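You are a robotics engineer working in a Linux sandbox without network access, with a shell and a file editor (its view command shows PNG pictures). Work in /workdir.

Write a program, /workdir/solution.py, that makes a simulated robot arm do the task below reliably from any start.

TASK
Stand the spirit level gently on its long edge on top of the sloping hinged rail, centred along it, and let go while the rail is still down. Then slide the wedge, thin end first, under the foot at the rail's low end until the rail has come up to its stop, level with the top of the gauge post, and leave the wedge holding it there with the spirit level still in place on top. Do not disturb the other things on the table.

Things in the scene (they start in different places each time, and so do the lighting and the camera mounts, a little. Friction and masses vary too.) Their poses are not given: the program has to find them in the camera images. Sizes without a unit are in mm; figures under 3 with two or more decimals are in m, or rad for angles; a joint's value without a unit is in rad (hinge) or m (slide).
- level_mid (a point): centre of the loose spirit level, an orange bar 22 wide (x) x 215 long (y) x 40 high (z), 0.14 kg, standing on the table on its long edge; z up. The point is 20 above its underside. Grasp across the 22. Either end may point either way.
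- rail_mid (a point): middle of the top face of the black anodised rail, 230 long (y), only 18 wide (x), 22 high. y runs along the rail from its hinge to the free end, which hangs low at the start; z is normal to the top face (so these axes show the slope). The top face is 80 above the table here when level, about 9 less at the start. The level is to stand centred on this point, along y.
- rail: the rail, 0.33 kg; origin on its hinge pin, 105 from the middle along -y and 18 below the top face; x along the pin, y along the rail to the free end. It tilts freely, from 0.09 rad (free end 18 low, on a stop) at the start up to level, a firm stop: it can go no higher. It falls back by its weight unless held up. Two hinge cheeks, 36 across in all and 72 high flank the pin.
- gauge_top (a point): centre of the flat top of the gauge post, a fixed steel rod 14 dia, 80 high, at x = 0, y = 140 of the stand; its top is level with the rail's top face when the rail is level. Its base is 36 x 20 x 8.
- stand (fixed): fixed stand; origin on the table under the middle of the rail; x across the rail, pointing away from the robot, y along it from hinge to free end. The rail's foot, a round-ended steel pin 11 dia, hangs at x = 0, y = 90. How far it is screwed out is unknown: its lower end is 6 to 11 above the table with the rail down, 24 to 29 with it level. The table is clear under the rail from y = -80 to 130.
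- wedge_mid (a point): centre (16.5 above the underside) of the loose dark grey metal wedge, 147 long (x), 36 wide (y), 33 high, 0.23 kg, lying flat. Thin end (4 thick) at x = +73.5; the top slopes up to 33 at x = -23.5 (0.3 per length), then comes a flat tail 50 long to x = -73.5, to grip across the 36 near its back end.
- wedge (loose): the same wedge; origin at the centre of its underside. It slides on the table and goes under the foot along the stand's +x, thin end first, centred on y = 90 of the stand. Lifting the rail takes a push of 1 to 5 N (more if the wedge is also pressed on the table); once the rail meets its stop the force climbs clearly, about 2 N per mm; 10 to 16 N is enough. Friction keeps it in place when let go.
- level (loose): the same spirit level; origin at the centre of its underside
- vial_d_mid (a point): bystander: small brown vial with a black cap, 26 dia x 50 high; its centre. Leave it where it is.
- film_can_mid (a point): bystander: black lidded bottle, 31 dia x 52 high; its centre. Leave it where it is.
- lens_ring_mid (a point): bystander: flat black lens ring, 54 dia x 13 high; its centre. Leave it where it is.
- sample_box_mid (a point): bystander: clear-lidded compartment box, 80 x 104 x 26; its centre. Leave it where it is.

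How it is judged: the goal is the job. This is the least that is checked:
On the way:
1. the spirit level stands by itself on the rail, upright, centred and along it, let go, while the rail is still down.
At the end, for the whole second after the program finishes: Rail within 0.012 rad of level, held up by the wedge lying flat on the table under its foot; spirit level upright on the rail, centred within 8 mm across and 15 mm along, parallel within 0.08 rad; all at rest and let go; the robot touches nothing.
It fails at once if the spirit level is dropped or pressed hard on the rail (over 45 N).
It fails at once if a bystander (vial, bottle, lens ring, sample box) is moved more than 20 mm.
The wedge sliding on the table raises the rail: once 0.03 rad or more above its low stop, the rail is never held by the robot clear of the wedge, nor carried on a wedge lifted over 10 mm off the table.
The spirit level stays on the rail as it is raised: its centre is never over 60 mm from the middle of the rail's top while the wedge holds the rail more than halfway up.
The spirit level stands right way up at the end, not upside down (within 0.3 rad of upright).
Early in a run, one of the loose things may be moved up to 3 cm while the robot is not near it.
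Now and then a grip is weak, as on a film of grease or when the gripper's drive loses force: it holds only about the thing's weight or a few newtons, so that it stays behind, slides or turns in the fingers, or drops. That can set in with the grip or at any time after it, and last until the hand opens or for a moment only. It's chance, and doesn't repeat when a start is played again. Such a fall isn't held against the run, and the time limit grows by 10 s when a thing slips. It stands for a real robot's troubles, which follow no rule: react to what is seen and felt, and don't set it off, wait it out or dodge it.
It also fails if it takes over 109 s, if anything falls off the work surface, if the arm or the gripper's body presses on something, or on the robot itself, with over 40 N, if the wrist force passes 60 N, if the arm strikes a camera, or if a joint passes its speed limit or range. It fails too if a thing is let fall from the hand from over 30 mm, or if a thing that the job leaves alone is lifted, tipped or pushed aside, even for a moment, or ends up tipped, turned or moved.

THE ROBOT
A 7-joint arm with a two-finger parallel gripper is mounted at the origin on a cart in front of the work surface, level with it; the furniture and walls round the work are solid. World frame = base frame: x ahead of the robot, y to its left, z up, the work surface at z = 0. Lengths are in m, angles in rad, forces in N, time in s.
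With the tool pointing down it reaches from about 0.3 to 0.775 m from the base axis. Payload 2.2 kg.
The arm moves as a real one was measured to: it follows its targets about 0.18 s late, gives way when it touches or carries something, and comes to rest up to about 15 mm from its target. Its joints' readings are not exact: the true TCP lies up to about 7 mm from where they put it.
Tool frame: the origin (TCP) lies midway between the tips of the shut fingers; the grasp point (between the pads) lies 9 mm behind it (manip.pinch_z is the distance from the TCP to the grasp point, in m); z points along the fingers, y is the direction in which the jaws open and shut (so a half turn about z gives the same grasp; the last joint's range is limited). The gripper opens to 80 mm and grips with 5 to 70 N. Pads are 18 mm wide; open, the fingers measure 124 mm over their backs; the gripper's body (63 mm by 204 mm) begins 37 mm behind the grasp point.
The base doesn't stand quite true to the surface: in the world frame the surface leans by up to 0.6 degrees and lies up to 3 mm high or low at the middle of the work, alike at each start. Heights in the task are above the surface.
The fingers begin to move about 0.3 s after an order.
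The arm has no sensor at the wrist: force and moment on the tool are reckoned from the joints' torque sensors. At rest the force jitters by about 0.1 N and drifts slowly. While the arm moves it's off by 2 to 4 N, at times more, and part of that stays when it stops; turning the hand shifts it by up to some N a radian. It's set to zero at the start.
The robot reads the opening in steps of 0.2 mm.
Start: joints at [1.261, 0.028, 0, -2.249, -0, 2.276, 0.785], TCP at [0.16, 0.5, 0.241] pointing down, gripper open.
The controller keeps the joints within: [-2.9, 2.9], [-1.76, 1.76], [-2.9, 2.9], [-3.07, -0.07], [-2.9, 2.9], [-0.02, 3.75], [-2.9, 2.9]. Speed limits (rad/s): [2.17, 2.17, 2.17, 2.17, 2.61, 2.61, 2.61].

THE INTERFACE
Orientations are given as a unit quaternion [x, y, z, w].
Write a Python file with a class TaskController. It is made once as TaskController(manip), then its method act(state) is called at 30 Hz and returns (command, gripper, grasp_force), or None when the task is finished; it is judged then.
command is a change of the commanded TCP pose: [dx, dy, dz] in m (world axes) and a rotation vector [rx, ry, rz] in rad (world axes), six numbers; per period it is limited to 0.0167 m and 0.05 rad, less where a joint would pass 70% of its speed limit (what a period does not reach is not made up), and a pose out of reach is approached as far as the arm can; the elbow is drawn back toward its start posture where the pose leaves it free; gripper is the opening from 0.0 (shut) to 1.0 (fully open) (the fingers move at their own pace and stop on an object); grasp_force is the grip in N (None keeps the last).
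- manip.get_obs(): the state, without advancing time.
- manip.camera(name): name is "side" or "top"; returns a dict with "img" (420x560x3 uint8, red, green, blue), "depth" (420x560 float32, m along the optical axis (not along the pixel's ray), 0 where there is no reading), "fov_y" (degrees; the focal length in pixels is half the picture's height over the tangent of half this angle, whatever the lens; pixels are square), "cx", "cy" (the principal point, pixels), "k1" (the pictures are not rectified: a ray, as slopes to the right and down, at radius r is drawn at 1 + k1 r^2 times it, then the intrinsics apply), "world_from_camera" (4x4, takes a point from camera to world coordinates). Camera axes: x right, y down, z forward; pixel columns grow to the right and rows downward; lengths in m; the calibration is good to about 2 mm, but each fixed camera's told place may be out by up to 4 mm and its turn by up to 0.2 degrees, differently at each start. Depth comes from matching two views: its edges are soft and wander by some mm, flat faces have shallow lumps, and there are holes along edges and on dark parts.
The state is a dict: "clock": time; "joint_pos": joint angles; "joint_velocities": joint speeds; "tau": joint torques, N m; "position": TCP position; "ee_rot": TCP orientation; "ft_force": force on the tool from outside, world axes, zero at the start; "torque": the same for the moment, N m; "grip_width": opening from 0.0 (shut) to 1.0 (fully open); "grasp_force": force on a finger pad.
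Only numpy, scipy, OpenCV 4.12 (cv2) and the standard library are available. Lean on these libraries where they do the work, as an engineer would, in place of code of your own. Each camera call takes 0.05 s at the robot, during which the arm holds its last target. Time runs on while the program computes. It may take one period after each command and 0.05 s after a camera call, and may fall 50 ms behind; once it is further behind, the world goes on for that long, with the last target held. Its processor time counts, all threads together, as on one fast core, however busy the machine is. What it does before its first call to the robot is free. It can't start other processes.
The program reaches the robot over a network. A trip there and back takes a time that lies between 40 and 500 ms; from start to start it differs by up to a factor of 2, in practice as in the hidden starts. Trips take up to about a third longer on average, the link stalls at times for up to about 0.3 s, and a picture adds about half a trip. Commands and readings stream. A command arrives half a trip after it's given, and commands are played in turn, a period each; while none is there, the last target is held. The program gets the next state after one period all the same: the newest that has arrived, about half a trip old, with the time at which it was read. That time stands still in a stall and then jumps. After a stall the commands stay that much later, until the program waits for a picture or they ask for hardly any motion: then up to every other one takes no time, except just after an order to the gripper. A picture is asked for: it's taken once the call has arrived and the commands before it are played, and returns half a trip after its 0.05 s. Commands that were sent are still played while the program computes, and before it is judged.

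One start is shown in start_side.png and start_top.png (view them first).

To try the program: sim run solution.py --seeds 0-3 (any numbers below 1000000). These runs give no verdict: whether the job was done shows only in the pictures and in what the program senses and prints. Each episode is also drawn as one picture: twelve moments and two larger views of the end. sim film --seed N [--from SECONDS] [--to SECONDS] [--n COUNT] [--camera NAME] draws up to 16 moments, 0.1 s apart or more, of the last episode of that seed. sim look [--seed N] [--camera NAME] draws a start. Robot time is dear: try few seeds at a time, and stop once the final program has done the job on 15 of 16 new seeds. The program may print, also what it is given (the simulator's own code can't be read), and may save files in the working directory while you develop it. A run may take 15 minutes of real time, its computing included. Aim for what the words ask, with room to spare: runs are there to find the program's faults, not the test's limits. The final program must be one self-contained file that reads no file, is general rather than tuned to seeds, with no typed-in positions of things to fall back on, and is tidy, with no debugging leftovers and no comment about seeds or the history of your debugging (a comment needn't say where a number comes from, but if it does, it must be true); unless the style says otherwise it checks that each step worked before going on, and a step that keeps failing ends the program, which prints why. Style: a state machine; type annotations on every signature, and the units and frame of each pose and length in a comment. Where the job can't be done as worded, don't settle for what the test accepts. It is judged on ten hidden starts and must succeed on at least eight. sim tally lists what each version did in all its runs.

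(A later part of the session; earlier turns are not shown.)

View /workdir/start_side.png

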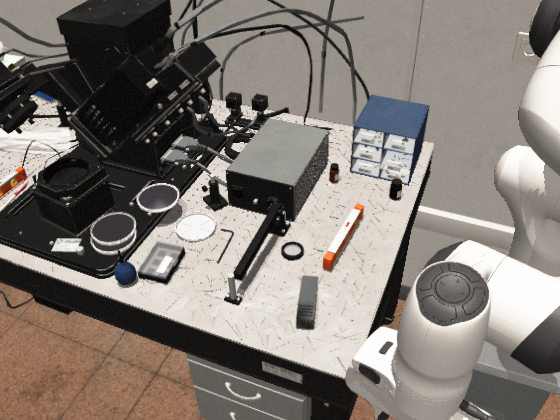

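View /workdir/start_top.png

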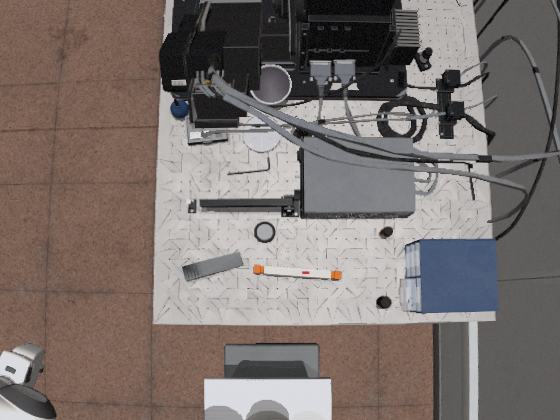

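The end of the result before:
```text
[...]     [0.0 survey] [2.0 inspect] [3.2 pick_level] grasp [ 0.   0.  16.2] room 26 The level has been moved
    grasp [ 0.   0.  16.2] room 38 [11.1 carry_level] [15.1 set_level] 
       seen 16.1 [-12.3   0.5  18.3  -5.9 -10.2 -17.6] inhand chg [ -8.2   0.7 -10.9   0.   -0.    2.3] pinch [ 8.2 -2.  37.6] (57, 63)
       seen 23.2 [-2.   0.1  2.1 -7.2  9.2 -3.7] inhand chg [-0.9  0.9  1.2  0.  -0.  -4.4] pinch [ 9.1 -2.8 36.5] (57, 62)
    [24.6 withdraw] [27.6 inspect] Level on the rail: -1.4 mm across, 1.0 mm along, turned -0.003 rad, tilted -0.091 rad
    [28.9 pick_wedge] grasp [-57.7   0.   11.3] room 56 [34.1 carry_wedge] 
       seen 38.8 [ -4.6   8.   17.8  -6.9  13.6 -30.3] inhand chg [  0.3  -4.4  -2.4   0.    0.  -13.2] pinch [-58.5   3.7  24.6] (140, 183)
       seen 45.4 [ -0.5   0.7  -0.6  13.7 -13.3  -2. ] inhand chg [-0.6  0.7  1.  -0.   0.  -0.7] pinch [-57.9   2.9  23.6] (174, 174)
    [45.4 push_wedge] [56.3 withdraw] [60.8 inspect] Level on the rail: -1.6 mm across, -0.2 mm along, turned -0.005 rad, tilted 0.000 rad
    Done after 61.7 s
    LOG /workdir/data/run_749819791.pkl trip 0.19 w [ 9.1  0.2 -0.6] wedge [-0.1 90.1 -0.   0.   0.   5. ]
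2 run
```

```bash
cd /workdir; python3 - <<'E'
import ast,re
s=open('solution.py').read();t=ast.parse(s)
for n in ast.walk(t):
    if isinstance(n,ast.Lambda): print('lambda',n.lineno)
    if isinstance(n,ast.FunctionDef):
        if n.returns is None or any(a.annotation is None and a.arg!='self' for a in n.args.args): print('unannotated',n.name)
        if len(re.findall(r'\b'+n.name+r'\b',s,re.I))<2: print('unused',n.name)
for c in set(re.findall(r'^([A-Z_]+) =',s,re.M)):
    if len(re.findall(r'\b'+c+r'\b',s))<2: print('unused',c)
print(re.findall(r'seed|open\(|pickle|debug',s))
E
md5sum solution.py; sim run solution.py --seeds 100-107 | grep -vE "^ *$|printed"
```

```text
unused act
[]
dd3e5e59a8dc906cc0b7bc9a6295aaff  solution.py
seed 100: ran (68.95 s, 2.56 s of it while the program computed)
  peaks (forces smoothed over 0.04 s; joint_speed as a share of its limit): {'wrist_N': 15.06, 'joint_speed': 0.55}
    Level on the rail: -0.6 mm across, -1.0 mm along, turned 0.004 rad, tilted -0.089 rad
    CARRY_WEDGE: it is not where the hand should hold it
    Level on the rail: -0.6 mm across, -1.0 mm along, turned 0.005 rad, tilted -0.088 rad
    Level on the rail: 0.1 mm across, -2.4 mm along, turned 0.010 rad, tilted 0.006 rad
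    Done after 67.1 s
seed 101: ran (63.09 s, 2.09 s of it while the program computed)
  peaks (forces smoothed over 0.04 s; joint_speed as a share of its limit): {'wrist_N': 14.25, 'joint_speed': 0.57}
    The level has been moved
    Level on the rail: -2.1 mm across, 0.3 mm along, turned -0.003 rad, tilted -0.093 rad
    Level on the rail: -2.0 mm across, -1.1 mm along, turned -0.004 rad, tilted -0.001 rad
    Done after 61.2 s
seed 102: ran (75.03 s, 2.61 s of it while the program computed)
  peaks (forces smoothed over 0.04 s; joint_speed as a share of its limit): {'wrist_N': 13.74, 'joint_speed': 0.57}
    The level has been moved
    Level on the rail: -1.6 mm across, -0.2 mm along, turned 0.002 rad, tilted -0.089 rad
    CARRY_WEDGE: it is not where the hand should hold it
    Level on the rail: -1.7 mm across, -0.2 mm along, turned 0.002 rad, tilted -0.088 rad
    Level on the rail: -1.1 mm across, -1.5 mm along, turned 0.005 rad, tilted 0.005 rad
    Done after 73.1 s
seed 103: ran (62.69 s, 2.02 s of it while the program computed)
  peaks (forces smoothed over 0.04 s; joint_speed as a share of its limit): {'wrist_N': 16.86, 'joint_speed': 0.56}
    Level on the rail: 0.5 mm across, 0.1 mm along, turned 0.006 rad, tilted -0.088 rad
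    Level on the rail: 0.7 mm across, -1.3 mm along, turned 0.009 rad, tilted 0.002 rad
    Done after 60.8 s
seed 104: ran (63.85 s, 2.03 s of it while the program computed)
  peaks (forces smoothed over 0.04 s; joint_speed as a share of its limit): {'wrist_N': 18.72, 'joint_speed': 0.55}
    Level on the rail: -1.6 mm across, 0.0 mm along, turned -0.002 rad, tilted -0.102 rad
    Level on the rail: -1.6 mm across, -1.4 mm along, turned -0.002 rad, tilted -0.010 rad
    Done after 61.9 s
seed 105: ran (63.03 s, 2.02 s of it while the program computed)
  peaks (forces smoothed over 0.04 s; joint_speed as a share of its limit): {'wrist_N': 11.29, 'joint_speed': 0.56}
    Level on the rail: -1.3 mm across, 1.3 mm along, turned 0.003 rad, tilted -0.096 rad
    Level on the rail: -1.1 mm across, -0.4 mm along, turned 0.003 rad, tilted -0.007 rad
    Done after 61.1 s
seed 106: stopped at 109.01 s: out of time (109.01 s, 1.92 s of it while the program computed)
  peaks (forces smoothed over 0.04 s; joint_speed as a share of its limit): {'wrist_N': 10.03, 'joint_speed': 0.46}
    The level has been moved
    The level is -1.0 mm across, 0.3 mm along, 13.1 mm up; trying again
    The level is -0.3 mm across, 0.1 mm along, 13.3 mm up; trying again
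    The level is -0.2 mm across, 0.1 mm along, 13.3 mm up; trying again
    The level is -0.0 mm across, 0.4 mm along, 13.3 mm up; trying again
    SET_LEVEL: the level does not line up with the rail
    The level has been moved
    The level is -1.2 mm across, -0.6 mm along, 12.7 mm up; trying again
    The level is -1.2 mm across, -0.6 mm along, 12.9 mm up; trying again
seed 107: ran (61.81 s, 2.05 s of it while the program computed)
  peaks (forces smoothed over 0.04 s; joint_speed as a share of its limit): {'wrist_N': 16.65, 'joint_speed': 0.56}
    The level has been moved
    Level on the rail: -1.1 mm across, 0.0 mm along, turned -0.000 rad, tilted -0.091 rad
    Level on the rail: -0.9 mm across, -1.7 mm along, turned -0.000 rad, tilted -0.001 rad
    Done after 59.9 s
seed 100 drawn, picture: /workdir/pics/film_51_100.png
seed 101 drawn, picture: /workdir/pics/film_51_101.png
seed 102 drawn, picture: /workdir/pics/film_51_102.png
seed 103 drawn, picture: /workdir/pics/film_51_103.png
seed 104 drawn, picture: /workdir/pics/film_51_104.png
seed 105 drawn, picture: /workdir/pics/film_51_105.png
seed 106 drawn, picture: /workdir/pics/film_51_106.png
seed 107 drawn, picture: /workdir/pics/film_51_107.png
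8 run
```

```bash
cd /workdir; python3 dev/mk.py; sed -i 's/st\[.clock.\]>107.5 and not _LOG.get(.saved.)/st["clock"]>50/; s/^        return r$/        return None if st["clock"]>50 else r/' dev/run.py; tail -12 dev/run.py; sim run dev/run.py --seeds 100,102,106 | grep -vE "^ *$|printed|drawn"
```

View /workdir/pics/film_51_106.png

```text
        return p
    def choose_grasp(s,thing,grasps,obs):
        g=super().choose_grasp(thing,grasps,obs); print('grasp',(inv(thing)@g)[:3,3]*1000,'room %.0f'%(clearance(g,obs)*1000),end=' '); return g
    def act(s,st):
        try: r=super().act(st)
        except Exception:
            import traceback; traceback.print_exc(); r=None
        if hasattr(s,'arm'): _LOG['st'].append((st,s.arm.tcp,s.arm.target))
        if r is None or st["clock"]>50:
            _LOG['saved']=1; _LOG['cal']=s.table_from_told; _LOG['stand']=s.stand
            fn='/workdir/data/run_%d.pkl'%(_t.time_ns()//1000%10**9); _p.dump(_LOG,open(fn,'wb')); print('LOG',fn,'trip %.2f'%s.arm.trip,'w',s.arm.world_from_table[:3,3]*1000,'wedge',offset(s.wedge,s.stand)*1000)
        return None if st["clock"]>50 else r
seed 100: ran (51.53 s, 1.55 s of it while the program computed)
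  peaks (forces smoothed over 0.04 s; joint_speed as a share of its limit): {'wrist_N': 15.72, 'joint_speed': 0.43}
    [0.0 survey] [2.0 inspect] [3.1 pick_level] grasp [-0.   0.  16.2] room 26 [9.9 carry_level] [14.0 set_level] 
       seen 14.6 [-10.9   0.7  27.   -4.4 -10.8 -23.7] inhand chg [-6.6  0.5 -1.7 -0.   0.  -1.4] pinch [ 6.6 -1.4 29.4] (61, 76)
       seen 19.2 [-1.3 -2.7  1.8 -8.7 10.6  1.8] inhand chg [-0.  -0.  -0.1  0.  -0.  -2.2] pinch [ 6.6 -1.4 29.5] (61, 68)
    [20.6 withdraw] [23.4 inspect] Level on the rail: -1.0 mm across, -0.9 mm along, turned 0.008 rad, tilted -0.087 rad
    [24.6 pick_wedge] grasp [-57.7   0.   11.3] room 108 [29.6 carry_wedge] 
       seen 33.0 [ -8.1   3.4  28.7 -12.4  -0.2 -24.5] inhand chg [-0.9 -6.4 -2.6  0.  -0.  -5.8] pinch [-57.9   6.1  25.2] (111, 177)
       seen 39.5 [ 2.1  1.  -1.  21.4 -2.1 -2.1] inhand chg [-0.8 -0.4  1.4  0.  -0.  -1.6] pinch [-57.1   6.4  23.8] (155, 177)
    [39.5 push_wedge] LOG /workdir/data/run_7784292.pkl trip 0.18 w [ 6.5 -0.9 -0.8] wedge [ 7.1 90.   0.   0.  -0.   0. ]
seed 102: ran (51.56 s, 2.08 s of it while the program computed)
  peaks (forces smoothed over 0.04 s; joint_speed as a share of its limit): {'wrist_N': 8.62, 'joint_speed': 0.53}
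    [0.0 survey] [2.1 inspect] [3.5 pick_level] grasp [ 0.   0.  16.2] room 25 The level has been moved
    grasp [-0.   0.  16.2] room 45 [11.9 carry_level] [16.0 set_level] 
       seen 16.8 [ -7.4   2.1  26.2  -4.7  -8.8 -20.7] inhand chg [-2.9  2.1 -1.8 -0.   0.   1.9] pinch [ 2.9 -3.9 27.7] (60, 72)
       seen 21.8 [-2.2 -1.2  2.5 -7.8 11.7  0.5] inhand chg [-0.5  0.   0.5  0.   0.  -3.7] pinch [ 3.5 -3.9 27.2] (56, 62)
    [23.2 withdraw] [26.3 inspect] Level on the rail: -1.8 mm across, -0.2 mm along, turned 0.005 rad, tilted -0.089 rad
    [27.6 pick_wedge] grasp [-57.7  -0.   11.3] room 32 [33.0 carry_wedge] CARRY_WEDGE: it is not where the hand should hold it
    [38.1 recover] [44.1 withdraw] [48.5 inspect] Level on the rail: -1.8 mm across, -0.2 mm along, turned 0.005 rad, tilted -0.088 rad
    [49.9 pick_wedge] grasp [-57.7   0.   11.3] room 85 LOG /workdir/data/run_999391375.pkl trip 0.23 w [3.5 0.  0.5] wedge [-101.9   98.8   -0.2    0.    -1.   -33.4]
seed 106: ran (51.68 s, 1.31 s of it while the program computed)
  peaks (forces smoothed over 0.04 s; joint_speed as a share of its limit): {'wrist_N': 8.34, 'joint_speed': 0.42}
    [0.0 survey] [2.4 inspect] [4.0 pick_level] grasp [ 0.   0.  16.2] room 15 The level has been moved
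    grasp [ 0.   0.  16.2] room 12 [12.1 carry_level] [16.0 set_level] 
       seen 17.1 [-12.9   8.5  39.1  -4.3  -8.7  -2.7] inhand chg [-8.3  9.1 11.  -0.  -0.  -0.9] pinch [  8.3 -10.2  16.4] (63, 63)
       seen 26.5 [ -1.    0.2  13.   -6.4   6.2 -18.8] inhand chg [-0.8  0.3  1.6 -0.   0.  -2.4] pinch [  9.2 -10.6  14.8] (55, 62)
    The level is -1.0 mm across, 0.2 mm along, 13.0 mm up; trying again
       seen 28.7 [  1.4  -2.1  25.  -12.9  -0.5 -19.9] inhand chg [ 0.2 -0.2 -1.1 -0.  -0.  -0.1] pinch [  9.1 -10.3  15.9] (61, 64)
       seen 36.6 [ -0.3   0.   13.2  -9.5   4.7 -17. ] inhand chg [-0.   0.2  1.5 -0.  -0.  -1. ] pinch [  9.1 -10.5  14.4] (58, 63)
    The level is -0.3 mm across, 0.0 mm along, 13.2 mm up; trying again
       seen 38.7 [  1.7  -1.3  25.5 -11.9  -1.5 -16.9] inhand chg [-0.   0.2 -0.9 -0.   0.   2. ] pinch [  9.1 -10.8  15.3] (54, 61)
       seen 46.4 [ -0.4   0.3  13.7 -11.1   4.6 -16.2] inhand chg [-0.1 -0.   1.4  0.   0.  -2. ] pinch [  9.2 -10.7  13.9] (57, 59)
    The level is -0.4 mm across, 0.3 mm along, 13.7 mm up; trying again
       seen 48.5 [  1.7  -1.3  25.3 -12.3  -1.5 -16.3] inhand chg [ 0.2 -0.1 -1.6 -0.   0.   2.1] pinch [  9.  -10.7  15.5] (55, 62)
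    LOG /workdir/data/run_1567660.pkl trip 0.24 w [ 0.   0.  -1.6] wedge [ -118.3    73.9    -2.1    -2.1     2.7 -1310.7]
3 run
```

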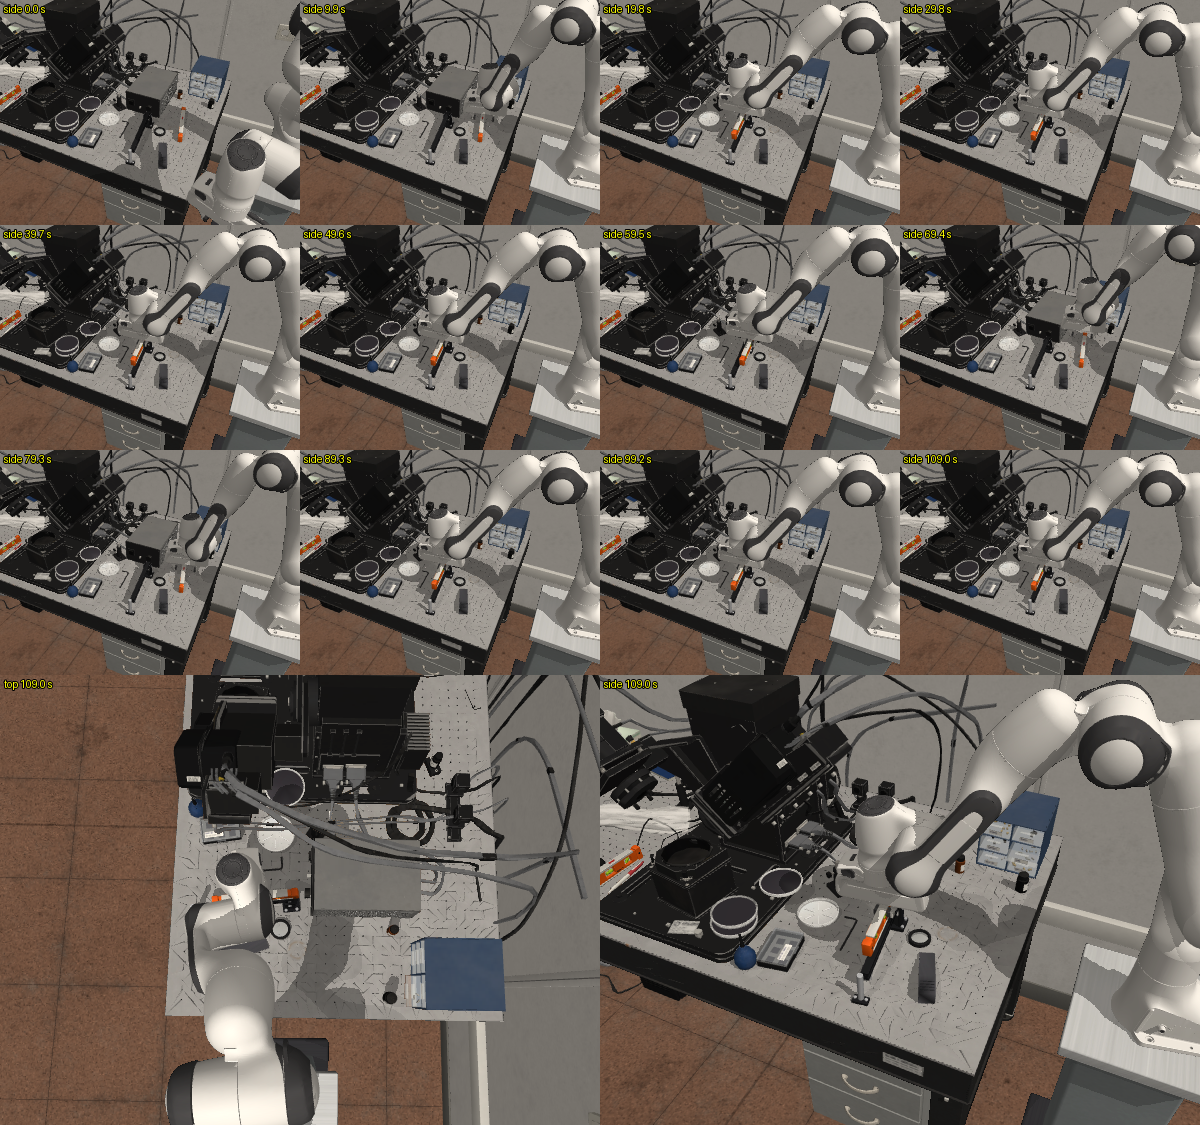

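```bash
cd /workdir; python3 dev/lg.py 1567660 "
for f in L['fits'][:7]: print(f[0],f[1],difference(f[2],np.eye(4))*1000,difference(f[3],np.eye(4))*1000,f[4:])
V=views(L,2)
for v,j in zip(V,(0,1)): v.raw=L['shots'][j][2]['img']
R=L['stand']@rail_top(.09)
cv2.imwrite('pics/a.png',np.hstack([crop(v,apply(R,(0,.06,0)),45,10,[(RAIL,R)]) for v in V]))
"; python3 dev/lg.py 999391375 "sheet(L,[14],45,5,L['fits'][[f[0] for f in L['fits']].index(14)][3][:3,3])"; cp pics/s.png pics/b.png;  python3 dev/lg.py 7784292 "sheet(L,[14,16],45,5)"; python3 -c "
import cv2,numpy as np
cv2.imwrite('pics/s.png',np.vstack([cv2.imread('pics/%s.png'%n) for n in ('a','b','s')]))"
```

View /workdir/pics/s.png

```text
2 W [  446.    126.      0.      0.      0.  -1141.6] [  447.5   120.5     0.      0.      0.  -1201.9] (141, 146)
2 W [  449.2   124.4     0.      0.      0.  -1201.9] [  450.1   124.2     0.      0.      0.  -1207.3] (130, 131)
2 R [577.8  79.2  70.5 -89.8  -6.7 149.9] [572.5  78.4  70.5 -89.7  -8.3 114.8] (150, 157)
2 R [578.3  28.4  75.  -89.7  -8.3 114.8] [575.6  51.   73.  -89.7  -8.2 116.6] (244, 297)
2 R [575.6  51.   73.  -89.7  -8.2 116.6] [575.6  51.3  73.  -89.7  -8.3 114.6] (148, 158)
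2 R [575.6  51.   73.  -89.7  -8.2 116.6] [574.3  61.7  72.  -89.7  -8.2 118.4] (106, 140)
4 L [430.  -78.    0.    0.    0.  249.2] [430.9 -80.4   0.    0.    0.  241.8] (53, 64)
```

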